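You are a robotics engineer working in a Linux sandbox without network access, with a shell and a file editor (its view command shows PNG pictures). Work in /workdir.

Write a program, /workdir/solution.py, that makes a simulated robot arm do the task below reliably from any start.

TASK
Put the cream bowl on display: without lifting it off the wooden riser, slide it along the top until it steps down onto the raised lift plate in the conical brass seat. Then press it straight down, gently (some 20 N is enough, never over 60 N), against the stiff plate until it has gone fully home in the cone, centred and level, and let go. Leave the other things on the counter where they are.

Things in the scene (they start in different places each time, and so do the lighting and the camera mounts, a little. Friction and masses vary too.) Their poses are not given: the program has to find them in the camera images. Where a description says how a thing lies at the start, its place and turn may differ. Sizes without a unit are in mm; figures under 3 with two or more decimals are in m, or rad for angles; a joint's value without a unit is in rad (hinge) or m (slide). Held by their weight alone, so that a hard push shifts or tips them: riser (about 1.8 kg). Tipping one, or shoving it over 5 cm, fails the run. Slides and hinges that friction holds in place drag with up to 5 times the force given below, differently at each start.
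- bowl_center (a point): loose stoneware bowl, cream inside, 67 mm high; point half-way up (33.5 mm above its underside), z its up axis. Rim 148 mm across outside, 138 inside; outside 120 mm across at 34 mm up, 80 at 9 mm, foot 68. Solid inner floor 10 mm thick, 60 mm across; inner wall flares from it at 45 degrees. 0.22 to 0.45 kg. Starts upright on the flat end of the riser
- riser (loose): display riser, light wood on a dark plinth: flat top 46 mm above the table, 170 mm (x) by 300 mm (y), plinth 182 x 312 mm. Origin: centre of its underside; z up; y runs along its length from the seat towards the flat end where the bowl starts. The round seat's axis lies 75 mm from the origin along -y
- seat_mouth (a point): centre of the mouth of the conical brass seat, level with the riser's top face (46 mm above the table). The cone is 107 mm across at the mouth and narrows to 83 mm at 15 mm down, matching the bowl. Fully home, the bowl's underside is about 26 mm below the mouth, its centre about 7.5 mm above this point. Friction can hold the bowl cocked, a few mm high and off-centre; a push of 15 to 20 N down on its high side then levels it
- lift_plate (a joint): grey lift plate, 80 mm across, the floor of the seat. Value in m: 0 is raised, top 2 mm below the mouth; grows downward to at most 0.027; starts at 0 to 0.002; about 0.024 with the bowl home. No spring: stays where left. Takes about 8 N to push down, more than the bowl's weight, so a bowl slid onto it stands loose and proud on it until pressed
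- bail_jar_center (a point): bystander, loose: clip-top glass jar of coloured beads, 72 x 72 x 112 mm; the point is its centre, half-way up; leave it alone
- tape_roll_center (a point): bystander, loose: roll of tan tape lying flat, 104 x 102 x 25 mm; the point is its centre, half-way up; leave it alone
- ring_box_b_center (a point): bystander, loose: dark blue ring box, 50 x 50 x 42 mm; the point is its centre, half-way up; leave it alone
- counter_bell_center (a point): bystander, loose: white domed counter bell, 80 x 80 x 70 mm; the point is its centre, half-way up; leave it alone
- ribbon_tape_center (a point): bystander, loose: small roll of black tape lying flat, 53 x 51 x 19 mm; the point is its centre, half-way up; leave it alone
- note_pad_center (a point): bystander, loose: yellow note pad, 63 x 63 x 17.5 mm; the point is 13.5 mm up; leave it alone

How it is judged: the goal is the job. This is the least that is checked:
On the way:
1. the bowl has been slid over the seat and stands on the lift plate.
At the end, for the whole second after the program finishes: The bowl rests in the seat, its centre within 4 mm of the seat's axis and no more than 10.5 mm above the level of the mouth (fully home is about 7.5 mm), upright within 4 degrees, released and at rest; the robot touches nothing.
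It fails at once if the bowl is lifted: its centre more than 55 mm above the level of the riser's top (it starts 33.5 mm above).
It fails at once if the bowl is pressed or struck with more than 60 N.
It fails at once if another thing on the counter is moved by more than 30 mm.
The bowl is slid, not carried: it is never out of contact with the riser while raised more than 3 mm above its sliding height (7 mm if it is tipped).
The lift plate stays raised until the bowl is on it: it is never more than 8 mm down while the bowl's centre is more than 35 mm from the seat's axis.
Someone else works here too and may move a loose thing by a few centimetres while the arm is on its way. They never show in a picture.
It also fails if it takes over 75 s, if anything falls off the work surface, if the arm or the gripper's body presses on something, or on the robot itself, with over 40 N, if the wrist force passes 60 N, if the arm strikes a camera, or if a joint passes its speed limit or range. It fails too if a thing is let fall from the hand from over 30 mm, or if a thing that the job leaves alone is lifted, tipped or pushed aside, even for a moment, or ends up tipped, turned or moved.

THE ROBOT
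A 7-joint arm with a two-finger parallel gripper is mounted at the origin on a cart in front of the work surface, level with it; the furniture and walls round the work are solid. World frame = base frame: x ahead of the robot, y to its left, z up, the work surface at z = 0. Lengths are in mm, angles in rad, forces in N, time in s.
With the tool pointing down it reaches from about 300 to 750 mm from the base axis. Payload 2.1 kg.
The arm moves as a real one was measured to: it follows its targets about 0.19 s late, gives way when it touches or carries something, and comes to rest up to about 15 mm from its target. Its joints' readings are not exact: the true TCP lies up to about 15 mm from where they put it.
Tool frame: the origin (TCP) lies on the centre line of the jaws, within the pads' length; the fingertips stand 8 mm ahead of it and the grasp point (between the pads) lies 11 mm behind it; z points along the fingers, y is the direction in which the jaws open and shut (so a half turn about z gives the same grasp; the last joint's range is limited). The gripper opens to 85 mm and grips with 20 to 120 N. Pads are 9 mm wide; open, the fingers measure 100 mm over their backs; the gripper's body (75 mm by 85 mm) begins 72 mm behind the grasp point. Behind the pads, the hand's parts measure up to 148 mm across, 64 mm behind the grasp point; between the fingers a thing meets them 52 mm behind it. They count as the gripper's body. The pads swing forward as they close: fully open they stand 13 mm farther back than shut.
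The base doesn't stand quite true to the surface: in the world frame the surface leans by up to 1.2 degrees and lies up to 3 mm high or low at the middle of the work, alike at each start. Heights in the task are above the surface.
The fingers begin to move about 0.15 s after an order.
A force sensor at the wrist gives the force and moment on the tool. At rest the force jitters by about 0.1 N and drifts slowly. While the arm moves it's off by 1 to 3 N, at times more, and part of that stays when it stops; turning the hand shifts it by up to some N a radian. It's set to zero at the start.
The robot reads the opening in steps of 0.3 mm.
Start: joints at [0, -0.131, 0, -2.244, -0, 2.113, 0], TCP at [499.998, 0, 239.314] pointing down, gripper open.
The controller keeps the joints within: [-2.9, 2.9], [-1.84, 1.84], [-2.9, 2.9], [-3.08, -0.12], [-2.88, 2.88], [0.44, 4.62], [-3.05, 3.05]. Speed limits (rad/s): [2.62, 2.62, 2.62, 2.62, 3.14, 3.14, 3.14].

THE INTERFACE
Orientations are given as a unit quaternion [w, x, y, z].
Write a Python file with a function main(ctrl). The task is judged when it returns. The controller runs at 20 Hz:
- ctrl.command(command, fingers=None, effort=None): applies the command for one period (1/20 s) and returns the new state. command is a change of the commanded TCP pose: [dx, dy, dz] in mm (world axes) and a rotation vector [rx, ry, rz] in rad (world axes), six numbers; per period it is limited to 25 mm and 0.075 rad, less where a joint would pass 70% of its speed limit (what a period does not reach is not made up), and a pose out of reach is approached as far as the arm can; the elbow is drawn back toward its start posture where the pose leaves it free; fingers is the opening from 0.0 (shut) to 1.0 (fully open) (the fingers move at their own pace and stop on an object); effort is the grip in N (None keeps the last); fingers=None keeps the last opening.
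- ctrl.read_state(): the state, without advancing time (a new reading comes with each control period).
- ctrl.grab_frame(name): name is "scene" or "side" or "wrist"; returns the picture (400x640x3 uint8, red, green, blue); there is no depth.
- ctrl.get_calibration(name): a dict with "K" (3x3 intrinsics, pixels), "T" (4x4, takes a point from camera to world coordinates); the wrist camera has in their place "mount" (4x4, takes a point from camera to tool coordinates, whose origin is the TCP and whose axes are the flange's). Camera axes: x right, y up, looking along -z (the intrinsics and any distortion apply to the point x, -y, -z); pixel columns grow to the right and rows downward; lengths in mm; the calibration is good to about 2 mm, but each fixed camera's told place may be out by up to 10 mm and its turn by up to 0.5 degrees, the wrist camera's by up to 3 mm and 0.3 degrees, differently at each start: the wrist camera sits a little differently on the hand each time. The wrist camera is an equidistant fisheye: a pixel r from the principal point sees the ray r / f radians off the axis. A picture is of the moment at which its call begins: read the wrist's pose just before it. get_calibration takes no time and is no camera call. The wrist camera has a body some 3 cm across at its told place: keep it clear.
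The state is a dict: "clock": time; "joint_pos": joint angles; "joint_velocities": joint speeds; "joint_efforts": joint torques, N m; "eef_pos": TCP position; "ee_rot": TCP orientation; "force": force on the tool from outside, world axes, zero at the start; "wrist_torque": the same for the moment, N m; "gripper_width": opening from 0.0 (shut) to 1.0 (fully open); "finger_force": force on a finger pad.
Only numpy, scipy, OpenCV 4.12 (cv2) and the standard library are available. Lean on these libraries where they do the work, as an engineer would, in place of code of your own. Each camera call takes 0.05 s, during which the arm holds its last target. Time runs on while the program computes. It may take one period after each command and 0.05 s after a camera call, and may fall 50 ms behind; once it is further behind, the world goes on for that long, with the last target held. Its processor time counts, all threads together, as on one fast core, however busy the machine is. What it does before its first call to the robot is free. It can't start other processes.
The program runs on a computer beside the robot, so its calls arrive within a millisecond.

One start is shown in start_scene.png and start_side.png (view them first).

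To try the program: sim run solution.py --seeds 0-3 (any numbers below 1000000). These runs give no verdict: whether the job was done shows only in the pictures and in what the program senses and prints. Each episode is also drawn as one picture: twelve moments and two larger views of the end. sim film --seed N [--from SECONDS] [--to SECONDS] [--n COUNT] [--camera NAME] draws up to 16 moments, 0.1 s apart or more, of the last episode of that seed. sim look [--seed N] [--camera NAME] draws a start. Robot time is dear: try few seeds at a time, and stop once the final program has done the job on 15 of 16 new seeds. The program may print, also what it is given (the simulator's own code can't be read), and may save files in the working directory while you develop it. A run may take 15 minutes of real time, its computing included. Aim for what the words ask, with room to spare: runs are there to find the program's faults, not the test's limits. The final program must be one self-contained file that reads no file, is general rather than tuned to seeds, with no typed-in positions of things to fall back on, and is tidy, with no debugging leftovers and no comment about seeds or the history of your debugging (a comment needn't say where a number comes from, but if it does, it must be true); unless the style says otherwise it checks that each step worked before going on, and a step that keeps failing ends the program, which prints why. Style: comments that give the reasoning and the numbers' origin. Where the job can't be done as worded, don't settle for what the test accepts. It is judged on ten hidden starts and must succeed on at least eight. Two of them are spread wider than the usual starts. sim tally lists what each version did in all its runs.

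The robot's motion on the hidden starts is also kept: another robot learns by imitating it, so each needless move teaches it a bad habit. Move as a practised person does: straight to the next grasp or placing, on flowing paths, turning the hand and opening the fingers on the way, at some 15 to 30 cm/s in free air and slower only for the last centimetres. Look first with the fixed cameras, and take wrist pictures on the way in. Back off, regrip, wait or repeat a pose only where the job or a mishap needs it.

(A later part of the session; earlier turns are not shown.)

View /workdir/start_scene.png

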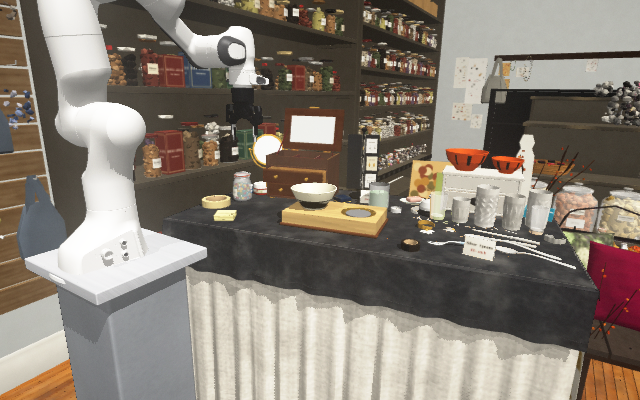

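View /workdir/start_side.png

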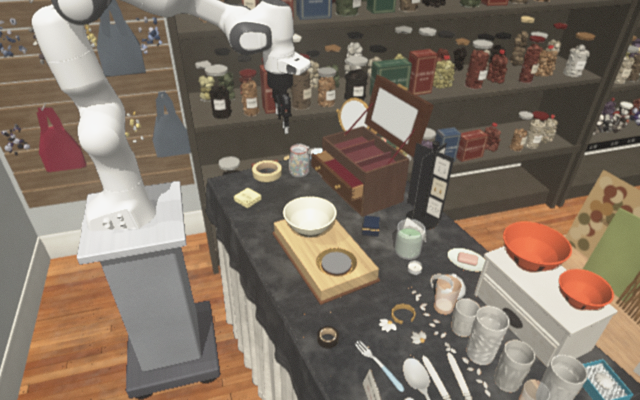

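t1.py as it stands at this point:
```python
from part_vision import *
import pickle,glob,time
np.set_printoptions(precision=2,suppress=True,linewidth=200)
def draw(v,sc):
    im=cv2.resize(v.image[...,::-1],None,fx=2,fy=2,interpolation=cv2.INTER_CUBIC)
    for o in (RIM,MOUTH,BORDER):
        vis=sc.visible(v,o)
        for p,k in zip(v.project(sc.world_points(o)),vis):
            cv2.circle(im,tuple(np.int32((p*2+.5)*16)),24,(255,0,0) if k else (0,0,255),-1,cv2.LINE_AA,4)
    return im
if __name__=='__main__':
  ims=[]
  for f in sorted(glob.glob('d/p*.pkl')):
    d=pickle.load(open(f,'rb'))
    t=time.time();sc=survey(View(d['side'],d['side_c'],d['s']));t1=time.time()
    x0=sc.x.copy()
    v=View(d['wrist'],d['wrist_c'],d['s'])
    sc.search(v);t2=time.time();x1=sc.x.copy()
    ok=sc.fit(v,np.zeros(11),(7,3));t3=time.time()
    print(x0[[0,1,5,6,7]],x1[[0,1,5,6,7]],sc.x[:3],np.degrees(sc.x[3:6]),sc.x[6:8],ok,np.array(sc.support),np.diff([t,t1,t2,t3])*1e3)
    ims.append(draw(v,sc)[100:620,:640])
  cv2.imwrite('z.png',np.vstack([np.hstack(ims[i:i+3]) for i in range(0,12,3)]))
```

```bash
cd /workdir; cat > t2.py <<'E'
from part_vision import *
from t1 import draw
import pickle,sys
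np.set_printoptions(precision=1,suppress=True,linewidth=250)
L=pickle.load(open(f'd/r{sys.argv[1]}.pkl','rb'))
F=[l for l in L if l[0]=='f']
sc=survey(View(F[0][2],F[0][4],F[0][3]))
first=True;ims=[]
for l in F[1:]:
    if l[1]!='wrist':continue
    v=View(l[2],l[4],l[3]);t=l[3]['clock']
    if first: sc.search(v);first=False
    loose=[2,.05,.05] if t>3.7 else [0,0,0]
    hand=(v.tool[:3,3]-sc.x[:3])@sc.riser_pose()[0]
    if 2.3<t<5: sc.x[6:8]=hand[:2]-off
    ok=sc.fit(v,[1,1,.7,.002,.002,.002,5,5]+loose,(20,12,6,3))
    hand=(v.tool[:3,3]-sc.x[:3])@sc.riser_pose()[0]; off=hand[:2]-sc.x[6:8]
    R,o=sc.bowl_pose()
    print('%.2f'%t,ok,np.array(sc.support),sc.x[:3],np.degrees(sc.x[3:6]),'bowl',sc.x[6:9],np.degrees(sc.x[9:]),'sd',np.sqrt(np.diag(sc.P))[6:]*[1,1,1,57,57],'hand',(v.tool[:3,3]-o)@R,l[3]['force'])
    if any(abs(t-k)<.01 for k in (3.8,4.2,4.4,5.2,8,13)): ims.append(draw(v,sc)[100:700,300:1100])
cv2.imwrite('z.png',np.vstack([np.hstack(ims[i:i+2]) for i in range(0,6,2)]))
p=np.array([499.28,0.012,237.365])
for l in L:
    if l[0]=='c':
        p=p+l[1][:3];s=l[3]
        if s['clock']<7.6:print('%.2f'%s['clock'],p,s['eef_pos'],s['eef_pos']-p,'F',s['force'],'qd',s['joint_velocities']*100,np.degrees((Rotation.from_matrix(tool_pose(s)[:3,:3])*Rotation.from_rotvec([np.pi,0,0])).as_rotvec()))
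E
python3 t2.py 225140
```

View /workdir/z.png

```text
0.20 True [ 59  66 112 115] [ 459.9 -279.2   54. ] [-0.6 -0.3 -5.9] bowl [ 11.8 161.   -0. ] [0. 0.] sd [0.7 1.8 0.2 0.1 0.1] hand [ -0.2 118.9 186.2] [-0.1  0.1 -0.1]
0.40 True [ 57  64 112 115] [ 459.7 -279.    54.3] [-0.7 -0.2 -6. ] bowl [ 11.7 161.   -0. ] [0. 0.] sd [0.6 1.4 0.2 0.1 0.1] hand [ -2.7 111.7 182.6] [-0.6  1.4  0.8]
0.60 True [ 49  58 114 117] [ 459.5 -278.5   53.9] [-0.8 -0.2 -6. ] bowl [ 11.6 160.3  -0.1] [0. 0.] sd [0.5 1.  0.2 0.1 0.1] hand [ -3.3  80.  171.7] [-0.7  0.7  0.1]
0.80 True [ 47  54 117 125] [ 459.2 -278.    53.2] [-0.9 -0.2 -5.9] bowl [ 11.7 159.6  -0.1] [ 0. -0.] sd [0.5 0.6 0.2 0.1 0.1] hand [ -1.4  33.7 157.9] [-0.3  0.2 -0.5]
1.00 True [ 52  54 117 118] [ 459.  -278.    51.8] [-1.1 -0.2 -5.9] bowl [ 11.7 160.1  -0. ] [ 0. -0.] sd [0.4 0.5 0.2 0.1 0.1] hand [  0.4  -4.9 138.9] [ 0.5 -0.7  0. ]
1.20 True [ 51  51 108 111] [ 459.4 -277.2   51.3] [-1.1 -0.2 -5.8] bowl [ 11.7 160.   -0. ] [ 0. -0.] sd [0.4 0.4 0.2 0.1 0.1] hand [  0.6 -17.8 105. ] [1.3 0.5 0.1]
1.40 True [ 46  46 106 111] [ 459.9 -276.2   50.9] [-1.  -0.1 -5.7] bowl [ 11.5 160.2  -0. ] [ 0. -0.] sd [0.4 0.4 0.2 0.1 0.1] hand [ -0.9 -12.1  63.2] [ 0.4  1.3 -0.6]
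1.60 True [ 41  41  95 102] [ 460.4 -275.6   50.8] [-0.9 -0.1 -5.6] bowl [ 11.4 160.5  -0. ] [0. 0.] sd [0.3 0.4 0.2 0.1 0.1] hand [-2.4 -6.1 28.2] [ 0.2  0.9 -0.6]
1.80 True [ 39  41  88 100] [ 460.5 -275.3   50.7] [-0.8 -0.  -5.6] bowl [ 11.7 160.3  -0. ] [0. 0.] sd [0.3 0.4 0.2 0.1 0.1] hand [-1.1 -4.5 19.9] [ 0.5 -0.   0.1]
2.00 True [ 41  41  88 101] [ 460.6 -275.4   50.6] [-0.7 -0.  -5.6] bowl [ 11.6 160.5  -0. ] [0. 0.] sd [0.3 0.4 0.2 0.1 0.1] hand [-0.5 -1.5 18.8] [ 0.4 -0.  -0. ]
2.20 True [ 41  41  89 101] [ 460.5 -275.6   50.6] [-0.7  0.  -5.6] bowl [ 11.6 160.6  -0. ] [0. 0.] sd [0.3 0.4 0.2 0.1 0.1] hand [-0.5 -1.  18.5] [ 0.1  0.2 -0.1]
2.40 True [ 39  41  86 100] [ 460.5 -275.5   50.6] [-0.7  0.  -5.6] bowl [ 11.4 157.9  -0. ] [0. 0.] sd [0.3 0.4 0.2 0.1 0.1] hand [-1.1 -3.5 18.4] [ 0.4  1.5 -0.3]
2.60 True [36 40 81 94] [ 460.5 -275.5   50.6] [-0.7  0.  -5.6] bowl [ 10.9 145.7  -0.1] [0. 0.] sd [0.3 0.4 0.2 0.1 0.1] hand [-2.5 -3.7 18.3] [ 0.4  1.3 -0. ]
2.80 True [33 39 81 90] [ 460.3 -275.2   50.5] [-0.7  0.  -5.6] bowl [  9.3 125.4  -0.1] [0. 0.] sd [0.3 0.5 0.2 0.1 0.1] hand [-4.7 -4.  18.1] [ 1.3  1.5 -0.9]
3.00 True [31 38 75 89] [ 460.2 -275.1   50.5] [-0.7  0.  -5.6] bowl [  6.3 104.   -0.1] [0. 0.] sd [0.3 0.6 0.2 0.1 0.1] hand [-6.7 -4.2 18.1] [0.1 0.1 0.3]
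3.20 True [31 38 69 85] [ 460.  -275.1   50.4] [-0.7  0.  -5.6] bowl [ 3.5 87.2 -0.1] [0. 0.] sd [0.3 0.7 0.2 0.1 0.1] hand [-7.1 -5.8 19.2] [ 0.3  0.9 -0.1]
3.40 True [28 38 69 82] [ 459.9 -275.2   50.4] [-0.6  0.  -5.6] bowl [ 1.4 73.1 -0.1] [0. 0.] sd [0.3 0.8 0.2 0.1 0.1] hand [-6.9 -8.7 21.3] [0.3 1.  0.4]
3.60 True [28 38 67 81] [ 459.5 -275.3   50.3] [-0.6  0.1 -5.6] bowl [ 0.1 59.6 -0.1] [0. 0.] sd [0.3 0.8 0.2 0.1 0.1] hand [ -7.1 -12.3  23.9] [-0.   1.7 -0.6]
3.80 True [33 38 64 73] [ 459.4 -275.6   50.1] [-0.5  0.1 -5.6] bowl [ 0.2 49.7 -1.2] [ 4.8 -0.8] sd [1.9 1.2 1.2 1.1 1.6] hand [ -7.6 -18.5  27.3] [0.7 0.3 0.5]
4.00 True [40 40 63 70] [ 459.2 -275.8   49.8] [-0.5  0.2 -5.6] bowl [-2.6 35.2 -4.2] [4.6 0.4] sd [2.  0.9 1.1 0.8 1.7] hand [ -4.6 -20.3  30.6] [-0.2  1.9  1.7]
4.20 True [41 41 61 67] [ 459.1 -276.1   49.7] [-0.5  0.2 -5.6] bowl [-5.7 23.2 -5.3] [3.8 1.6] sd [1.7 0.8 1.  0.7 1.5] hand [ -0.8 -20.2  31.4] [0.8 1.9 4.2]
4.40 True [41 41 62 65] [ 458.9 -276.1   49.7] [-0.5  0.2 -5.6] bowl [-7.4 17.2 -3.7] [8. 3.] sd [1.6 0.7 1.  0.7 1.3] hand [  1.2 -19.9  29.8] [-0.1  2.5  3.5]
4.60 True [37 40 62 65] [ 458.9 -276.3   49.6] [-0.4  0.2 -5.6] bowl [-7.4 13.6 -1.7] [14.4  5. ] sd [1.6 0.8 1.4 0.8 1.3] hand [  1.  -19.5  27.6] [-0.1  2.9  6.6]
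4.80 True [39 40 62 65] [ 458.8 -276.4   49.5] [-0.4  0.3 -5.6] bowl [-6.1 10.8 -0.6] [15.1  4.6] sd [1.5 0.7 1.3 0.7 1.3] hand [  0.7 -20.   27. ] [0.  2.5 4.4]
5.00 True [39 40 64 66] [ 458.7 -276.6   49.4] [-0.4  0.2 -5.7] bowl [-5.3  9.7 -0.1] [15.3  4.6] sd [1.5 0.7 1.3 0.7 1.2] hand [  0.4 -20.1  26.6] [-0.2  2.7  5.4]
5.20 True [39 40 65 66] [ 458.7 -276.7   49.2] [-0.3  0.2 -5.7] bowl [-5.2  9.8  0.3] [15.5  4.7] sd [1.4 0.7 1.2 0.7 1.2] hand [  0.4 -20.2  26.5] [-0.7  2.9  6.1]
5.40 True [39 40 66 66] [ 458.6 -276.7   49. ] [-0.3  0.2 -5.7] bowl [-5.1  9.8  0.2] [15.5  4.6] sd [1.4 0.7 1.3 0.7 1.2] hand [  0.3 -20.2  26.4] [-0.8  2.9  7.2]
5.60 True [39 40 64 66] [ 458.6 -276.7   48.9] [-0.2  0.2 -5.7] bowl [-4.6 10.  -1.3] [15.8  3.8] sd [1.5 0.7 1.3 0.7 1.2] hand [  0.1 -20.3  26.1] [-0.4  2.1  7.7]
5.80 True [40 40 66 66] [ 458.6 -276.8   48.7] [-0.2  0.2 -5.7] bowl [-4.  10.3 -3.7] [16.2  3. ] sd [1.4 0.7 1.4 0.8 1.2] hand [ -0.3 -20.4  25.8] [0.3 1.7 7.7]
6.00 True [39 40 66 66] [ 458.6 -276.8   48.5] [-0.1  0.2 -5.6] bowl [-3.8 10.4 -6.5] [16.4  2.3] sd [1.5 0.7 1.5 0.8 1.3] hand [ -0.4 -20.4  25.6] [0.8 1.7 8. ]
6.20 True [40 40 66 66] [ 458.6 -276.8   48.3] [-0.   0.2 -5.6] bowl [-3.4 10.5 -9.7] [16.4  2.7] sd [1.5 0.7 1.5 0.8 1.3] hand [ -0.6 -20.5  25.4] [-0.1  1.6  8. ]
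6.40 True [39 40 66 66] [ 458.7 -276.9   48.1] [ 0.   0.2 -5.6] bowl [ -2.9  10.9 -13.1] [16.8  2.7] sd [1.5 0.7 1.6 0.9 1.3] hand [ -1.  -20.8  25. ] [-0.6  1.8  7.5]
6.60 True [39 40 66 66] [ 458.7 -276.9   47.9] [ 0.1  0.2 -5.6] bowl [ -3.2  11.  -16.2] [16.1  3.5] sd [1.6 0.7 1.5 0.9 1.3] hand [ -0.5 -20.8  25.1] [-2.   2.6 10.9]
6.80 True [40 40 65 66] [ 458.7 -276.9   47.8] [ 0.1  0.2 -5.6] bowl [ -4.5  10.5 -17.4] [15.2  4.7] sd [1.5 0.7 1.3 0.7 1.2] hand [  0.5 -20.4  25.9] [-3.   3.8 13.8]
7.00 True [39 40 66 67] [ 458.7 -276.9   47.6] [ 0.2  0.2 -5.6] bowl [ -5.4  10.5 -19.3] [13.5  4.9] sd [1.5 0.7 1.3 0.7 1.3] hand [  1.9 -20.3  26.6] [-2.7  4.2 14.4]
7.20 True [40 41 67 67] [ 458.7 -276.9   47.5] [ 0.2  0.2 -5.6] bowl [ -6.   10.4 -23.1] [10.5  4.9] sd [1.6 0.7 1.1 0.7 1.3] hand [  3.2 -20.2  27.6] [-4.   4.5 18.5]
7.40 True [40 41 67 67] [ 458.6 -276.9   47.4] [ 0.2  0.2 -5.6] bowl [ -6.7  10.3 -23.7] [10.3  5.4] sd [1.5 0.6 1.  0.6 1.2] hand [  3.6 -20.2  28. ] [-4.1  5.8 20.5]
7.60 True [40 41 67 67] [ 458.7 -276.9   47.3] [ 0.2  0.3 -5.6] bowl [ -7.   10.2 -23.7] [10.2  5.6] sd [1.4 0.6 1.  0.6 1.2] hand [  3.8 -20.2  28.1] [-4.7  6.5 23. ]
7.80 True [40 41 67 67] [ 458.6 -276.9   47.2] [ 0.3  0.3 -5.6] bowl [ -6.9  10.3 -23.7] [10.2  5.6] sd [1.5 0.6 1.  0.6 1.2] hand [  3.8 -20.3  28. ] [-4.8  7.3 24.8]
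8.00 True [40 41 67 67] [ 458.6 -276.9   47.1] [ 0.3  0.3 -5.6] bowl [ -7.   10.2 -23.7] [10.1  5.7] sd [1.4 0.6 1.  0.6 1.2] hand [  3.9 -20.3  28.1] [-5.1  7.7 26. ]
8.20 True [41 41 67 67] [ 458.5 -277.    47.1] [ 0.3  0.3 -5.6] bowl [ -6.8  10.3 -23.6] [10.1  5.5] sd [1.5 0.6 1.  0.6 1.2] hand [  3.7 -20.3  27.9] [-5.1  8.1 27. ]
8.40 True [40 41 65 66] [ 458.5 -277.    47.1] [ 0.3  0.3 -5.6] bowl [ -6.9  10.3 -23.6] [10.1  5.6] sd [1.5 0.6 1.  0.6 1.2] hand [  3.7 -20.4  27.9] [-5.   8.3 27.7]
8.60 True [40 41 65 66] [ 458.5 -277.    47.1] [ 0.3  0.3 -5.6] bowl [ -6.9  10.3 -23.7] [10.1  5.6] sd [1.5 0.6 1.  0.6 1.2] hand [  3.7 -20.4  27.9] [-4.8  8.8 28.1]
8.80 True [40 41 66 66] [ 458.5 -277.1   47. ] [ 0.3  0.3 -5.6] bowl [ -7.1  10.3 -23.7] [10.   5.8] sd [1.5 0.6 1.  0.6 1.2] hand [  3.8 -20.4  27.9] [-4.5  9.  28.3]
9.00 True [40 41 66 66] [ 458.5 -277.1   47. ] [ 0.4  0.3 -5.6] bowl [ -7.   10.3 -23.6] [10.   5.7] sd [1.5 0.6 1.  0.6 1.2] hand [  3.7 -20.4  27.9] [-4.4  9.2 28.5]
9.20 True [40 41 67 67] [ 458.4 -277.1   46.9] [ 0.3  0.3 -5.6] bowl [ -6.9  10.3 -23.6] [10.   5.6] sd [1.5 0.6 1.  0.6 1.2] hand [  3.7 -20.4  27.8] [-4.1  9.4 28.5]
9.40 True [39 41 67 67] [ 458.4 -277.1   46.9] [ 0.4  0.3 -5.6] bowl [ -7.   10.3 -23.6] [10.   5.7] sd [1.5 0.6 1.  0.6 1.2] hand [  3.8 -20.4  27.9] [-3.7  9.6 28.7]
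9.60 True [40 41 67 67] [ 458.4 -277.1   46.9] [ 0.3  0.3 -5.6] bowl [ -6.9  10.3 -23.6] [10.   5.6] sd [1.4 0.6 1.  0.6 1.2] hand [  3.8 -20.4  27.8] [-3.4  9.8 28.8]
9.80 True [40 41 67 67] [ 458.4 -277.1   47. ] [ 0.3  0.2 -5.6] bowl [ -7.1  10.4 -23.7] [10.1  5.8] sd [1.5 0.6 1.  0.6 1.2] hand [  3.9 -20.5  27.9] [-3.2 10.1 28.7]
10.00 True [41 41 67 67] [ 458.4 -277.1   47. ] [ 0.3  0.3 -5.6] bowl [ -7.1  10.3 -23.7] [10.   5.8] sd [1.5 0.6 1.  0.6 1.2] hand [  3.9 -20.4  27.9] [-2.8 10.1 28.9]
10.20 True [40 41 67 67] [ 458.4 -277.1   46.9] [ 0.3  0.3 -5.6] bowl [ -7.3  10.3 -23.7] [10.   5.9] sd [1.5 0.6 1.  0.6 1.2] hand [  3.9 -20.5  27.9] [-2.7 10.3 29. ]
10.40 True [40 41 67 67] [ 458.3 -277.1   46.9] [ 0.3  0.3 -5.6] bowl [ -7.2  10.3 -23.7] [10.1  5.8] sd [1.5 0.6 1.  0.6 1.2] hand [  3.9 -20.5  27.9] [-2.5 10.6 29.1]
10.60 True [40 41 67 67] [ 458.3 -277.1   46.9] [ 0.3  0.3 -5.6] bowl [ -7.   10.4 -23.7] [10.1  5.7] sd [1.5 0.6 1.  0.6 1.2] hand [  3.8 -20.5  27.9] [-2.  10.9 29.4]
10.80 True [40 41 67 67] [ 458.3 -277.1   46.9] [ 0.3  0.3 -5.6] bowl [ -7.1  10.3 -23.6] [10.1  5.8] sd [1.5 0.6 1.  0.6 1.2] hand [  3.8 -20.5  27.9] [-2.  11.  29.2]
11.00 True [40 41 67 67] [ 458.3 -277.1   46.9] [ 0.3  0.3 -5.6] bowl [ -7.1  10.3 -23.6] [10.   5.7] sd [1.5 0.6 1.  0.6 1.2] hand [  3.8 -20.5  27.9] [-1.7 11.3 29.3]
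11.20 True [40 41 67 67] [ 458.3 -277.1   46.9] [ 0.3  0.3 -5.6] bowl [ -7.   10.3 -23.7] [10.   5.7] sd [1.5 0.6 1.  0.6 1.2] hand [  3.8 -20.5  27.9] [-1.5 11.4 29.5]
11.40 True [40 41 66 67] [ 458.5 -277.3   47.1] [ 0.4  0.3 -5.7] bowl [ -7.   10.3 -23.6] [9.9 5.7] sd [1.5 0.6 1.  0.6 1.2] hand [  3.7 -20.4  28.2] [ 0.6  9.6 15.5]
11.60 True [41 41 65 67] [ 458.7 -277.4   47.1] [ 0.4  0.2 -5.6] bowl [ -4.9   4.3 -27.3] [3.2 4.2] sd [1.6 0.7 1.1 0.7 1.3] hand [ -1.9 -20.4  32.5] [1.4 1.7 0.3]
11.80 True [40 40 65 68] [ 458.5 -277.7   46.9] [ 0.4  0.2 -5.7] bowl [ -4.3   1.1 -28.8] [0.  3.8] sd [1.9 1.1 1.5 1.  1.5] hand [-11.1 -28.1  56.1] [-0.5 -0.5 -0.6]
12.00 True [44 45 67 69] [ 457.9 -278.5   46.8] [ 0.4  0.2 -5.7] bowl [ -4.1   0.6 -28.4] [-0.4  3.7] sd [1.9 1.3 1.5 1.2 1.6] hand [-12.  -29.   98.7] [ 0.8 -1.  -0.8]
12.20 True [48 49 68 69] [ 457.4 -279.3   46.9] [ 0.4  0.2 -5.8] bowl [ -3.3   0.1 -27.9] [-0.9  3. ] sd [1.9 1.3 1.5 1.3 1.6] hand [-11.8 -26.8 133.7] [ 0.5 -0.7  1.7]
12.40 True [51 51 67 69] [ 457.4 -279.6   47. ] [ 0.4  0.2 -5.8] bowl [ -3.4  -0.1 -27.7] [-1.1  3.1] sd [1.9 1.2 1.4 1.3 1.6] hand [-12.2 -23.5 143.5] [-0.2  0.3  0.2]
12.60 True [50 51 67 68] [ 457.4 -279.7   47.1] [ 0.4  0.3 -5.8] bowl [ -3.4  -0.2 -27.8] [-1.3  3.1] sd [2.  1.2 1.4 1.2 1.7] hand [-11.6 -20.9 143.4] [0.5 0.3 0.1]
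12.80 True [50 51 67 67] [ 457.4 -279.7   47.1] [ 0.4  0.3 -5.8] bowl [ -3.3  -0.2 -27.7] [-1.2  3.1] sd [2.  1.2 1.4 1.2 1.7] hand [-10.4 -18.5 143.8] [0.1 0.2 0. ]
13.00 True [51 53 65 67] [ 457.4 -279.8   47.1] [ 0.4  0.3 -5.8] bowl [ -3.1  -0.4 -27.6] [-1.5  2.9] sd [1.9 1.1 1.3 1.1 1.6] hand [ -8.5 -16.9 144.6] [ 0.4 -0.3 -0. ]
0.10 [499.1  -0.8 237. ] [499.3   0.  237.4] [0.2 0.8 0.4] F [-0.  -0.1  0. ] qd [ 0. -0.  0. -0. -0. -0.  0.] [-0.   0.2  0. ]
0.15 [498.8  -3.1 235.8] [499.3  -0.  237.4] [0.5 3.1 1.6] F [ 0.   0.1 -0. ] qd [-0.   0.1  0.1  0.1 -0.   0.   0.1] [ 0.   0.2 -0. ]
0.20 [497.5 -10.9 232. ] [499.3  -0.  237.3] [ 1.8 10.9  5.3] F [-0.1  0.1 -0.1] qd [ 0.  -0.1 -0.1 -0.2 -0.   0.1  0.1] [ 0.   0.2 -0. ]
0.30 [496.  -21.1 227.4] [498.6  -1.2 236.6] [ 2.6 19.9  9.2] F [-0.   0.8  0.3] qd [-4.   0.1 -2.6 -4.1 -0.  -0.1  4.3] [ 0.   0.3 -0.3]
0.35 [495.1 -30.  224. ] [497.6  -3.3 235.5] [ 2.5 26.8 11.5] F [0.3 2.1 0.7] qd [-5.9  0.1 -4.6 -5.5  0.1 -0.1  3.1] [ 0.   0.5 -0.6]
0.40 [494.  -45.9 219. ] [496.2  -6.7 233.9] [ 2.2 39.2 14.9] F [-0.6  1.4  0.8] qd [-9.3  0.2 -8.6 -8.6 -0.   3.6  3.5] [ 0.   0.7 -1.1]
0.50 [493.  -62.3 214.1] [494.1 -19.7 228.9] [ 1.1 42.7 14.8] F [0.1 0.9 0.7] qd [-17.7   2.9 -18.1 -13.9  -0.   16.9   0. ] [ 0.2  0.7 -2.7]
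0.55 [492.3 -73.5 210.8] [493.  -28.5 225.7] [ 0.7 45.  14.9] F [-0.   1.  -1.2] qd [-19.1   4.5 -18.4 -12.4   0.   16.6  -5.7] [ 0.2  0.8 -3.7]
0.60 [491.4 -90.5 205.4] [492.2 -38.2 222.4] [ 0.8 52.3 17. ] F [-0.7  0.7  0.1] qd [-21.    6.2 -20.8 -11.9  -2.2  20.5 -14.5] [ 0.3  0.7 -4.5]
0.70 [ 490.3 -106.4  199.6] [490.8 -61.1 215.3] [ 0.5 45.2 15.7] F [-0.6 -0.2  0.2] qd [-25.1  10.3 -24.6  -9.7  -3.6  24.  -29.2] [ 0.2  0.5 -5.7]
0.75 [ 489.7 -115.8  194.2] [489.8 -73.  211.7] [ 0.1 42.8 17.5] F [-1.5 -1.3  0.8] qd [-23.9  11.3 -21.9  -7.2  -1.9  20.2 -31. ] [ 0.2  0.4 -6.2]
0.80 [ 489.2 -126.6  183. ] [488.9 -84.3 208. ] [-0.4 42.3 25. ] F [-0.3  0.2 -0.5] qd [-23.2  12.9 -21.4  -6.5  -2.5  23.6 -33.5] [ 0.2  0.3 -6.5]
0.90 [ 488.7 -134.4  170.8] [ 487.8 -105.9  199.5] [-0.9 28.5 28.7] F [-0.3 -1.6  0.2] qd [-21.6  18.7 -18.3  -9.4  -1.1  33.9 -33.6] [ 0.1 -0.  -6.9]
0.95 [ 488.5 -137.7  161.9] [ 487. -115.  194.] [-1.5 22.7 32.1] F [-0.4 -1.9 -0.3] qd [-18.2  20.2 -14.   -9.   -0.   31.6 -28.3] [ 0.1 -0.1 -7. ]
1.00 [ 488.6 -137.8  147.6] [ 486.5 -122.4  187.9] [-2.1 15.4 40.2] F [ 0.5 -0.7  0. ] qd [-15.3  23.1 -10.5 -11.8   0.1  39.7 -24.5] [ 0.  -0.2 -7.1]
1.10 [ 488.6 -134.8  133. ] [ 486.2 -132.4  172.1] [-2.5  2.4 39.1] F [ 0.4 -1.3  0.2] qd [ -9.1  30.5  -2.2 -17.6  -0.1  49.8 -12.8] [-0.2 -0.4 -7.1]
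1.15 [ 488.8 -131.2  122.6] [ 485.7 -134.5  162.9] [-3.1 -3.3 40.4] F [ 0.6 -0.9  0.1] qd [ -4.   31.1   0.1 -16.   -0.1  44.5  -5.7] [-0.3 -0.4 -7. ]
1.20 [ 489.1 -127.2  106.3] [ 485.6 -135.   153.6] [-3.5 -7.7 47.2] F [1.3 0.5 0.1] qd [  0.1  32.6   1.7 -17.9   0.   51.1   0. ] [-0.4 -0.3 -7. ]
1.30 [ 489.3 -124.7   91.4] [ 485.8 -133.   132.8] [-3.5 -8.3 41.4] F [-0.7 -0.6 -0.2] qd [  0.7  38.1   7.7 -20.4  -0.   57.8   0. ] [-0.6 -0.4 -6.7]
1.35 [ 489.4 -123.7   83.2] [ 485.3 -130.9  122. ] [-4.1 -7.3 38.8] F [-0.3  0.8 -1.7] qd [  2.2  37.5   7.3 -16.7   0.1  49.9   0.1] [-0.7 -0.3 -6.4]
1.40 [ 489.8 -122.6   74.9] [ 485.1 -128.7  111.6] [-4.7 -6.1 36.7] F [ 0.4  1.3 -0.6] qd [  2.3  38.5   7.7 -15.    0.1  52.6   0.1] [-0.8 -0.2 -6.1]
1.50 [ 490.  -121.9   68.9] [ 484.9 -124.8   91.9] [-5.1 -2.8 23. ] F [ 0.6  1.1 -0.8] qd [ 1.2 37.8  6.6 -8.7 -0.1 43.1 -0. ] [-0.9 -0.1 -5.5]
1.55 [ 490.3 -120.7   66.8] [ 484.6 -123.3   83.5] [-5.8 -2.6 16.8] F [ 0.   0.9 -0.8] qd [ 0.9 33.1  4.8 -4.2  0.  32.3 -0. ] [-1.   0.1 -5.3]
1.60 [ 490.9 -119.4   65.2] [ 484.5 -122.4   76.7] [-6.4 -2.9 11.5] F [ 0.2  0.9 -0.6] qd [-0.  28.2  3.7 -1.3  0.1 26.6  0. ] [-1.   0.2 -5.2]
1.70 [ 491.2 -118.9   64.6] [ 485.  -121.2   67.6] [-6.2 -2.4  3. ] F [-5.6 -0.1 19.7] qd [-0.   9.   1.7  1.1 -1.3 11.5  5.1] [-1.1  0.3 -5. ]
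1.75 [ 491.5 -118.1   65.1] [ 485.5 -121.4   68. ] [-6.  -3.2  2.9] F [-1.6  0.7  6.2] qd [ 0.4 -4.3  0.7  0.4 -0.   0.6  1.4] [-1.2  0.2 -5.1]
1.80 [ 491.9 -117.2   65.4] [ 486.2 -121.1   68.5] [-5.8 -3.8  3.1] F [ 0.5 -0.   0.1] qd [-0.   1.1  2.2 -0.4  0.1  3.4  0.5] [-1.2  0.1 -5.1]
1.90 [ 492.1 -116.9   65.1] [ 486.7 -119.6   67.9] [-5.4 -2.6  2.8] F [ 0.5  0.1 -0.1] qd [ 0.   1.4  3.3  0.  -0.   1.5  3. ] [-1.2  0.  -5.1]
1.95 [ 492.  -117.3   65.3] [ 486.9 -118.8   67.7] [-5.1 -1.5  2.3] F [ 0.8  0.1 -0.2] qd [-0.   1.1  3.   0.1 -0.1  1.   2.6] [-1.1  0.  -5.1]
2.00 [ 491.5 -119.    65.9] [ 487.  -118.1   67.4] [-4.4  0.9  1.5] F [ 0.4 -0.  -0. ] qd [-0.   1.   2.4  0.1 -0.1  0.8  2. ] [-1.1  0.  -5. ]
2.10 [ 490.6 -121.4   66.1] [ 487.2 -117.5   67.2] [-3.5  3.9  1.1] F [ 0.3  0.1 -0.2] qd [-0.1 -0.1 -0.3  0.   0.1  0.1  0.1] [-1.1  0.1 -5. ]
2.15 [ 490.  -123.6   66.4] [ 487.1 -117.5   67.2] [-2.8  6.   0.8] F [ 0.3  0.2 -0.4] qd [ 0.   0.  -0.  -0.  -0.  -0.2  0. ] [-1.1  0.1 -5. ]
2.20 [ 488.7 -127.5   66.9] [ 487.1 -117.7   67.2] [-1.6  9.8  0.3] F [ 0.1  0.2 -0.1] qd [-1.2 -0.1  0.  -0.1 -0.1  0.1 -0. ] [-1.1  0.1 -5.1]
2.30 [ 487.3 -132.    67.2] [ 486.7 -119.4   67.2] [-0.6 12.7  0. ] F [0.2 0.8 0.2] qd [-6.4  0.1 -0.1  0.  -0.1  0.  -0. ] [-1.1  0.1 -5.3]
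2.35 [ 486.1 -135.8   67.5] [ 486.3 -121.    67.2] [ 0.2 14.8 -0.3] F [0.4 1.  0.1] qd [-5.9  0.1  0.   0.1  0.3  0.1  0. ] [-1.1  0.1 -5.4]
2.40 [ 484.1 -142.3   68. ] [ 485.9 -122.6   67.2] [ 1.8 19.7 -0.8] F [ 0.4  1.5 -0.3] qd [-7.5 -0.  -0.1 -0.   0.2  0.1  0. ] [-1.1  0.1 -5.6]
2.50 [ 482.  -148.8   68.4] [ 484.6 -127.6   67.2] [ 2.6 21.2 -1.1] F [ 0.3  1.6 -0.1] qd [-13.4  -0.   -0.1  -0.1  -0.    0.1 -10. ] [-1.1  0.1 -5.9]
2.55 [ 480.5 -153.8   68.7] [ 483.7 -131.    67.2] [ 3.2 22.8 -1.5] F [ 0.5  1.6 -0. ] qd [-14.6  -0.   -0.   -0.    0.   -0.  -12.3] [-1.1  0.1 -6. ]
2.60 [ 478.1 -161.5   69.3] [ 482.7 -134.8   67.2] [ 4.6 26.6 -2.1] F [ 0.4  1.3 -0. ] qd [-16.7   0.1  -0.    0.   -0.    0.1 -16.6] [-1.1  0.1 -6.1]
2.70 [ 476.1 -168.6   69.6] [ 480.  -144.1   67.2] [ 3.9 24.5 -2.5] F [ 0.6  2.1 -0.7] qd [-20.2  -0.   -1.9   0.   -0.1   0.  -23. ] [-1.1  0.1 -6. ]
2.75 [ 474.6 -173.5   70. ] [ 478.3 -149.4   67.2] [ 3.7 24.1 -2.8] F [ 1.   2.  -0.9] qd [-18.5  -0.1  -2.8   0.    0.   -0.1 -21.9] [-1.1  0.1 -6. ]
2.80 [ 472.4 -181.    70.6] [ 476.7 -154.6   67.2] [ 4.3 26.4 -3.4] F [ 1.3  1.5 -0.9] qd [-18.1  -0.   -3.8   0.    0.1   0.1 -23.4] [-1.1  0.1 -5.9]
2.90 [ 470.6 -187.9   71. ] [ 473.1 -165.4   67.2] [ 2.5 22.4 -3.7] F [1.1 0.6 0.3] qd [-18.4   0.1  -4.8   0.    1.9   0.  -25.9] [-1.2  0.2 -5.8]
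2.95 [ 469.3 -192.4   71.3] [ 471.2 -170.7   67.3] [ 1.9 21.7 -4. ] F [1.1 1.1 0.2] qd [-16.6   0.1  -4.5  -0.    1.8  -0.1 -23.3] [-1.2  0.2 -5.8]
3.00 [ 467.6 -199.1   71.9] [ 469.5 -175.5   67.3] [ 1.9 23.6 -4.6] F [0.1 0.1 0.3] qd [-16.2  -0.   -4.    0.4   3.2  -0.  -23.9] [-1.1  0.2 -5.8]
3.10 [ 466.  -205.7   72.2] [ 466.5 -184.9   67.7] [ 0.6 20.8 -4.5] F [1.1 1.9 0.2] qd [-16.4  -0.   -3.6   1.7   5.3   0.1 -24.9] [-1.1  0.1 -5.7]
3.15 [ 464.9 -210.    72.5] [ 465.4 -189.4   68.1] [ 0.5 20.6 -4.4] F [ 0.8  1.1 -0.4] qd [-14.7  -0.   -3.3   2.2   3.7  -0.  -21.4] [-1.   0.  -5.7]
3.20 [ 463.5 -216.5   73. ] [ 464.4 -193.6   68.6] [ 0.9 22.9 -4.4] F [ 0.3  0.9 -0.1] qd [-14.5   0.   -2.9   2.5   4.1  -0.1 -21.7] [-1.  -0.  -5.7]
3.30 [ 462.  -223.1   73.1] [ 462.5 -202.1   69.6] [ 0.5 21.  -3.5] F [ 0.7  0.9 -0.2] qd [-15.2   0.   -2.7   3.2   4.7   0.  -22.2] [-0.9 -0.2 -5.6]
3.35 [ 461.1 -227.5   73.2] [ 461.6 -206.3   70.3] [ 0.5 21.2 -2.9] F [0.3 0.4 0.2] qd [-13.9   0.1  -2.8   3.1   3.2  -0.1 -19.4] [-0.9 -0.3 -5.6]
3.40 [ 459.8 -234.1   73.2] [ 460.8 -210.3   70.9] [ 1.  23.8 -2.4] F [0.3 1.  0.4] qd [-14.    0.   -2.5   3.2   3.4   0.  -19.9] [-0.9 -0.4 -5.6]
3.50 [ 458.6 -240.9   73.1] [ 459.  -218.8   72.2] [ 0.5 22.1 -0.9] F [ 1.   1.7 -0.5] qd [-15.4   0.1  -2.5   3.9   3.7  -0.  -20.7] [-0.9 -0.6 -5.6]
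3.55 [ 457.9 -245.4   73. ] [ 458.1 -223.1   72.9] [ 0.3 22.3 -0. ] F [ 0.9  0.7 -0.5] qd [-14.1   0.3  -2.5   3.8   2.5  -0.1 -18.4] [-0.9 -0.7 -5.6]
3.60 [ 456.9 -252.3   72.5] [ 457.3 -227.3   73.5] [ 0.3 25.   1.1] F [-0.   1.7 -0.6] qd [-14.3   1.6  -2.2   5.    2.8   0.  -19. ] [-1.  -0.8 -5.6]
3.70 [ 456.  -259.1   72.1] [ 455.8 -236.2   74.2] [-0.2 22.8  2.1] F [0.4 0.9 0.5] qd [-15.6   5.8  -2.3   8.6   2.9  -0.  -19.8] [-1.  -1.  -5.6]
3.75 [ 455.4 -263.4   71.7] [ 455.2 -241.    74.3] [-0.2 22.4  2.6] F [ 0.4  0.9 -0.1] qd [-14.4   7.2  -2.7   9.1   1.5   0.1 -17.5] [-1.  -1.  -5.6]
3.80 [ 454.8 -269.1   70.9] [ 454.6 -245.7   74.1] [-0.2 23.4  3.2] F [0.7 0.3 0.5] qd [-14.9   8.8  -2.6  10.8   1.3  -0.8 -18.1] [-1.1 -1.1 -5.6]
3.90 [ 454.3 -274.3   70.2] [ 453.9 -254.6   74.2] [-0.4 19.6  4. ] F [0.6 1.4 1.7] qd [-14.5   8.2  -0.3  14.8   3.2  -7.1 -17.1] [-1.1 -1.1 -5.6]
3.95 [ 454.  -277.2   69.3] [ 453.8 -258.7   74.5] [-0.2 18.5  5.2] F [0.5 1.6 1. ] qd [-12.5   8.3  -0.8  13.9   1.6  -6.6 -14.2] [-1.1 -1.  -5.6]
4.00 [ 453.5 -281.    67.9] [ 453.6 -262.5   74.6] [ 0.1 18.5  6.6] F [-0.2  1.9  1.7] qd [-12.3   9.2  -0.1  13.3   1.8  -6.1 -13.6] [-1.1 -1.  -5.6]
4.10 [ 453.4 -284.5   67.2] [ 453.4 -269.2   74.4] [ 0.1 15.3  7.2] F [0.6 1.7 3.6] qd [-10.1   8.6  -0.1  13.4   2.   -6.9 -11.4] [-1.  -0.9 -5.6]
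4.15 [ 453.5 -286.4   66.6] [ 453.5 -272.    74.4] [ 0.1 14.4  7.8] F [0.5 1.7 3.5] qd [-8.1  7.6  0.1 11.8  1.5 -5.7 -9.1] [-1.  -0.8 -5.6]
4.20 [ 453.3 -288.8   65.5] [ 453.7 -274.4   74.3] [ 0.4 14.4  8.9] F [0.8 1.9 4.2] qd [-7.2  7.5 -0.1 11.   1.  -5.6 -8.1] [-1.  -0.8 -5.6]
4.30 [ 453.5 -291.    64.8] [ 453.8 -278.7   73.8] [ 0.3 12.4  9. ] F [0.6 2.1 4. ] qd [-6.3  8.1 -0.  10.4  0.2 -5.2 -6.2] [-0.9 -0.6 -5.6]
4.35 [ 453.8 -292.2   64.2] [ 453.8 -280.5   73.4] [-0.  11.7  9.2] F [0.4 1.9 3.2] qd [-5.4  7.9 -0.1  8.9  0.1 -3.8 -5.1] [-0.9 -0.6 -5.6]
4.40 [ 453.9 -293.7   63.1] [ 453.7 -282.2   72.7] [-0.2 11.6  9.6] F [-0.1  2.5  3.5] qd [-5.   8.1 -0.   8.3  0.  -3.4 -4.7] [-0.9 -0.5 -5.6]
4.50 [ 454.2 -295.1   62.7] [ 453.5 -285.3   71.1] [-0.7  9.8  8.4] F [0.5 2.1 2.7] qd [-4.6  9.1  0.   8.  -0.  -2.7 -3.8] [-0.8 -0.3 -5.6]
4.55 [ 454.2 -295.8   62.4] [ 453.3 -286.6   70. ] [-1.   9.1  7.7] F [0.8 2.8 4.7] qd [-4.1  8.6  0.1  7.1  1.1 -0.3 -2.9] [-0.8 -0.2 -5.6]
4.60 [ 454.4 -296.5   62. ] [ 453.5 -287.9   69.7] [-0.9  8.6  7.7] F [-0.1  2.9  6.6] qd [-2.8  4.3 -0.1  8.   0.7 -5.9 -3.1] [-0.8 -0.1 -5.6]
4.70 [ 454.5 -297.2   61.8] [ 453.9 -289.9   69.8] [-0.6  7.4  8.1] F [-0.1  2.2  4.7] qd [-2.8  4.   0.1  5.6  0.1 -3.3 -2.2] [-0.8 -0.  -5.7]
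4.75 [ 454.5 -297.5   61.6] [ 453.9 -290.7   69.7] [-0.7  6.8  8.2] F [-0.2  2.3  5.6] qd [-2.4  2.7  0.   4.6  0.1 -3.2 -1.9] [-0.8  0.  -5.7]
4.80 [ 454.6 -297.8   61.2] [ 453.9 -291.4   69.8] [-0.7  6.3  8.5] F [0.  2.5 4.4] qd [-2.5  2.3  0.5  3.9 -0.  -2.4 -1.6] [-0.8  0.1 -5.7]
4.90 [ 454.7 -298.1   61.1] [ 454.1 -292.4   69.7] [-0.6  5.7  8.6] F [0.  2.7 5.4] qd [-3.7  1.6  2.7  2.7  0.1 -2.1 -0.9] [-0.7  0.1 -5.7]
4.95 [ 454.7 -298.2   60.9] [ 454.1 -292.7   69.7] [-0.6  5.5  8.8] F [0.  2.7 5.1] qd [-2.9  1.1  2.3  2.   0.3 -1.3 -0.6] [-0.7  0.1 -5.7]
5.00 [ 454.7 -298.2   60.5] [ 454.2 -292.8   69.7] [-0.5  5.3  9.2] F [-0.2  2.7  5.4] qd [-3.3  0.9  2.8  1.7 -0.1 -1.2 -0.5] [-0.7  0.1 -5.7]
5.10 [ 454.8 -298.3   60. ] [ 454.3 -292.9   69.7] [-0.5  5.4  9.7] F [-0.5  2.8  5.6] qd [-3.6  0.3  3.2  0.9  0.  -0.9 -0.3] [-0.6  0.1 -5.7]
5.15 [ 454.8 -298.2   59. ] [ 454.3 -292.9   69.7] [-0.5  5.2 10.7] F [-0.6  2.9  5.7] qd [-2.9  0.2  2.7  0.5  0.1 -0.8 -0.3] [-0.6  0.1 -5.7]
5.20 [ 454.8 -298.1   57.5] [ 454.3 -292.9   69.7] [-0.5  5.1 12.1] F [-0.7  2.9  6.1] qd [-3.1  0.1  3.   0.2  0.  -0.4 -0.3] [-0.6  0.1 -5.7]
5.30 [ 454.8 -298.    56. ] [ 454.3 -292.9   69.6] [-0.4  5.1 13.6] F [-0.6  2.9  7.1] qd [-3.4  0.2  3.1  0.2  0.1 -0.1 -0.2] [-0.5  0.1 -5.7]
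5.35 [ 454.8 -298.    55. ] [ 454.3 -292.9   69.5] [-0.5  5.1 14.5] F [-0.6  3.   7.7] qd [-2.9  0.4  2.6  0.1 -0.   0.1 -0.2] [-0.5  0.1 -5.7]
5.40 [ 454.8 -298.    53.5] [ 454.2 -292.9   69.3] [-0.6  5.1 15.8] F [-0.8  2.9  7.2] qd [-3.   1.1  2.7  0.4 -0.   0.1 -0.2] [-0.5  0.1 -5.7]
5.50 [ 454.8 -297.9   52. ] [ 454.1 -292.8   68.5] [-0.7  5.1 16.4] F [-0.7  2.2  7.4] qd [-3.2  2.8  3.   1.3  0.1  0.1 -0.1] [-0.4  0.2 -5.7]
5.55 [ 454.8 -297.9   51. ] [ 454.1 -292.9   67.9] [-0.8  5.1 16.9] F [-0.3  2.4  8. ] qd [-2.7  3.3  2.5  1.4 -0.   0.1 -0.1] [-0.4  0.2 -5.7]
5.60 [ 454.9 -297.9   49.5] [ 454.  -292.9   67.3] [-0.9  5.  17.7] F [-0.4  2.1  7.7] qd [-2.6  3.8  2.5  1.7 -0.1  0.1  0. ] [-0.3  0.3 -5.7]
5.70 [ 454.9 -297.9   48. ] [ 454.  -292.8   65.7] [-1.   5.1 17.7] F [-0.1  1.9  7.8] qd [-2.8  4.4  2.7  2.1  0.  -0.  -0. ] [-0.3  0.4 -5.7]
5.75 [ 455.  -297.9   47. ] [ 453.9 -292.8   64.9] [-1.1  5.  17.8] F [0.2 1.7 7.7] qd [-2.3  4.4  2.1  2.  -0.   0.   0. ] [-0.2  0.4 -5.8]
5.80 [ 455.1 -297.8   45.5] [ 453.9 -292.8   64.1] [-1.2  5.  18.5] F [0.3 1.7 7.7] qd [-2.4  4.4  2.3  2.  -0.   0.1  0.1] [-0.2  0.5 -5.7]
5.90 [ 455.1 -297.8   44. ] [ 453.8 -292.8   62.4] [-1.4  5.  18.4] F [0.4 1.1 7.9] qd [-2.7  4.4  2.4  2.   0.1  0.  -0. ] [-0.1  0.6 -5.8]
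5.95 [ 455.2 -297.8   43. ] [ 453.7 -292.8   61.6] [-1.5  5.  18.6] F [0.9 1.4 7.8] qd [-2.1  4.1  2.   1.8 -0.   0.1  0.1] [-0.1  0.7 -5.8]
6.00 [ 455.3 -297.8   41.5] [ 453.7 -292.8   60.8] [-1.6  5.  19.3] F [0.8 1.7 8. ] qd [-2.3  4.1  2.4  1.1  0.   1.8  0. ] [-0.   0.7 -5.8]
6.10 [ 455.4 -297.8   40. ] [ 453.9 -292.8   59.1] [-1.5  5.  19. ] F [0.3 1.9 7.9] qd [-2.3  4.3  2.5 -0.   0.1  4.5 -0. ] [-0.   0.7 -5.8]
6.15 [ 455.4 -297.8   39. ] [ 454.  -292.8   58.1] [-1.4  5.  19.1] F [-0.   1.6  7.8] qd [-1.7  4.2  2.  -0.  -0.   4.2 -0.1] [-0.   0.7 -5.8]
6.20 [ 455.5 -297.7   37.5] [ 454.  -292.8   57.2] [-1.5  4.9 19.6] F [-0.1  1.6  8. ] qd [-1.9  4.3  2.1 -0.   0.   4.5  0. ] [-0.   0.7 -5.8]
6.30 [ 455.5 -297.7   36. ] [ 454.2 -292.8   55.1] [-1.3  4.9 19. ] F [-0.7  1.4  7.8] qd [-2.1  4.9  2.3 -0.   0.1  5.1 -0. ] [-0.   0.7 -5.8]
6.35 [ 455.5 -297.7   35. ] [ 454.3 -292.7   54. ] [-1.3  5.  18.9] F [-0.5  1.8  8.1] qd [-1.5  4.6  1.8 -0.  -0.   4.5 -0. ] [-0.   0.7 -5.7]
6.40 [ 455.6 -297.7   33.5] [ 454.3 -292.7   52.9] [-1.3  5.  19.4] F [-0.6  1.8  7.5] qd [-1.8  4.7  1.9  0.1 -0.   4.6  0.1] [-0.   0.7 -5.7]
6.50 [ 455.6 -297.7   32. ] [ 454.4 -292.7   50.7] [-1.2  5.  18.7] F [-1.3  2.4  8.9] qd [-1.8  4.7  2.2  0.   0.1  5.2  0.1] [-0.   0.7 -5.7]
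6.55 [ 455.6 -297.7   31. ] [ 454.7 -292.6   50.1] [-0.9  5.1 19.1] F [-2.2  2.7 11.7] qd [-0.8  0.7  1.8 -0.   0.   1.7  0.1] [-0.   0.6 -5.7]
6.60 [ 455.5 -297.7   29.5] [ 454.8 -292.6   50.1] [-0.7  5.2 20.5] F [-2.   2.6 10.9] qd [-1.   0.1  0.8 -0.1  0.1  1.2  0. ] [-0.   0.6 -5.7]
6.70 [ 455.4 -297.7   28. ] [ 455.  -292.6   50. ] [-0.5  5.1 22. ] F [-2.5  3.4 12.5] qd [-1.7 -0.1  1.5 -0.7 -0.   1.8 -0. ] [-0.   0.6 -5.7]
6.75 [ 455.4 -297.7   27. ] [ 455.  -292.6   49.9] [-0.4  5.1 22.9] F [-2.7  3.7 13.3] qd [-1.3 -0.   1.3 -0.5 -0.   1.1 -0. ] [-0.   0.5 -5.7]
6.80 [ 455.3 -297.7   25.5] [ 455.  -292.6   49.8] [-0.2  5.2 24.3] F [-3.   3.8 13.8] qd [-1.5 -0.1  1.5 -1.   0.1  2.3  0.1] [-0.   0.5 -5.7]
6.90 [ 455.2 -297.8   24. ] [ 455.3 -292.5   49.6] [ 0.1  5.3 25.5] F [-3.2  4.  15. ] qd [-1.2  0.1  1.9 -2.3 -0.   5.4 -0.1] [-0.1  0.4 -5.7]
6.95 [ 455.1 -297.8   23. ] [ 455.6 -292.4   49.4] [ 0.5  5.4 26.3] F [-2.8  4.  14.4] qd [-0.8  0.   1.7 -2.3  0.1  5.3 -0. ] [-0.1  0.3 -5.7]
7.00 [ 454.9 -297.8   21.5] [ 455.8 -292.2   49.1] [ 0.9  5.7 27.5] F [-2.7  4.2 14.4] qd [-0.7  0.1  1.7 -2.8  0.1  6.2  0. ] [-0.1  0.2 -5.7]
7.10 [ 454.7 -297.9   20. ] [ 456.2 -291.8   48.3] [ 1.5  6.1 28.3] F [-2.4  4.7 15.1] qd [-0.8  0.8  2.1 -2.9  0.1  6.4 -0. ] [-0.2  0.1 -5.6]
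7.15 [ 454.5 -298.    19. ] [ 456.4 -291.4   47.8] [ 1.9  6.6 28.8] F [-2.2  4.8 14.9] qd [-0.4  1.3  2.  -2.2 -0.   5.8  0. ] [-0.2 -0.  -5.6]
7.20 [ 454.1 -298.2   17.5] [ 456.7 -291.2   47.4] [ 2.6  7.  29.8] F [-4.   4.5 18.5] qd [-0.1  0.3  0.3 -1.5 -0.   4.3  0. ] [-0.3 -0.1 -5.5]
7.30 [ 453.9 -298.4   16.1] [ 456.7 -291.3   47.3] [ 2.8  7.1 31.2] F [-3.8  5.6 19.4] qd [-1.1  0.   1.  -0.  -0.1  0.1  0. ] [-0.3 -0.1 -5.5]
7.35 [ 453.6 -298.5   15.3] [ 456.7 -291.3   47.3] [ 3.   7.2 31.9] F [-3.7  5.8 19.7] qd [-0.9 -0.1  0.8 -0.1 -0.1  0.3  0. ] [-0.3 -0.1 -5.6]
7.40 [ 453.2 -298.8   14.2] [ 456.6 -291.3   47.2] [ 3.4  7.5 33. ] F [-4.1  5.8 20.5] qd [-1.  -0.1  0.9 -0.4 -0.   1.1 -0.1] [-0.3 -0.1 -5.6]
7.50 [ 453.  -298.9   13.1] [ 456.7 -291.3   47.1] [ 3.7  7.6 34.1] F [-4.5  6.2 22.2] qd [-0.9 -0.1  0.9 -0.3  0.   0.6  0. ] [-0.3 -0.2 -5.6]
7.55 [ 452.7 -299.1   12.4] [ 456.7 -291.4   47.2] [ 4.   7.7 34.7] F [-4.6  6.4 22.5] qd [-0.7 -0.   0.6 -0.   0.   0.2  0. ] [-0.3 -0.2 -5.6]
```

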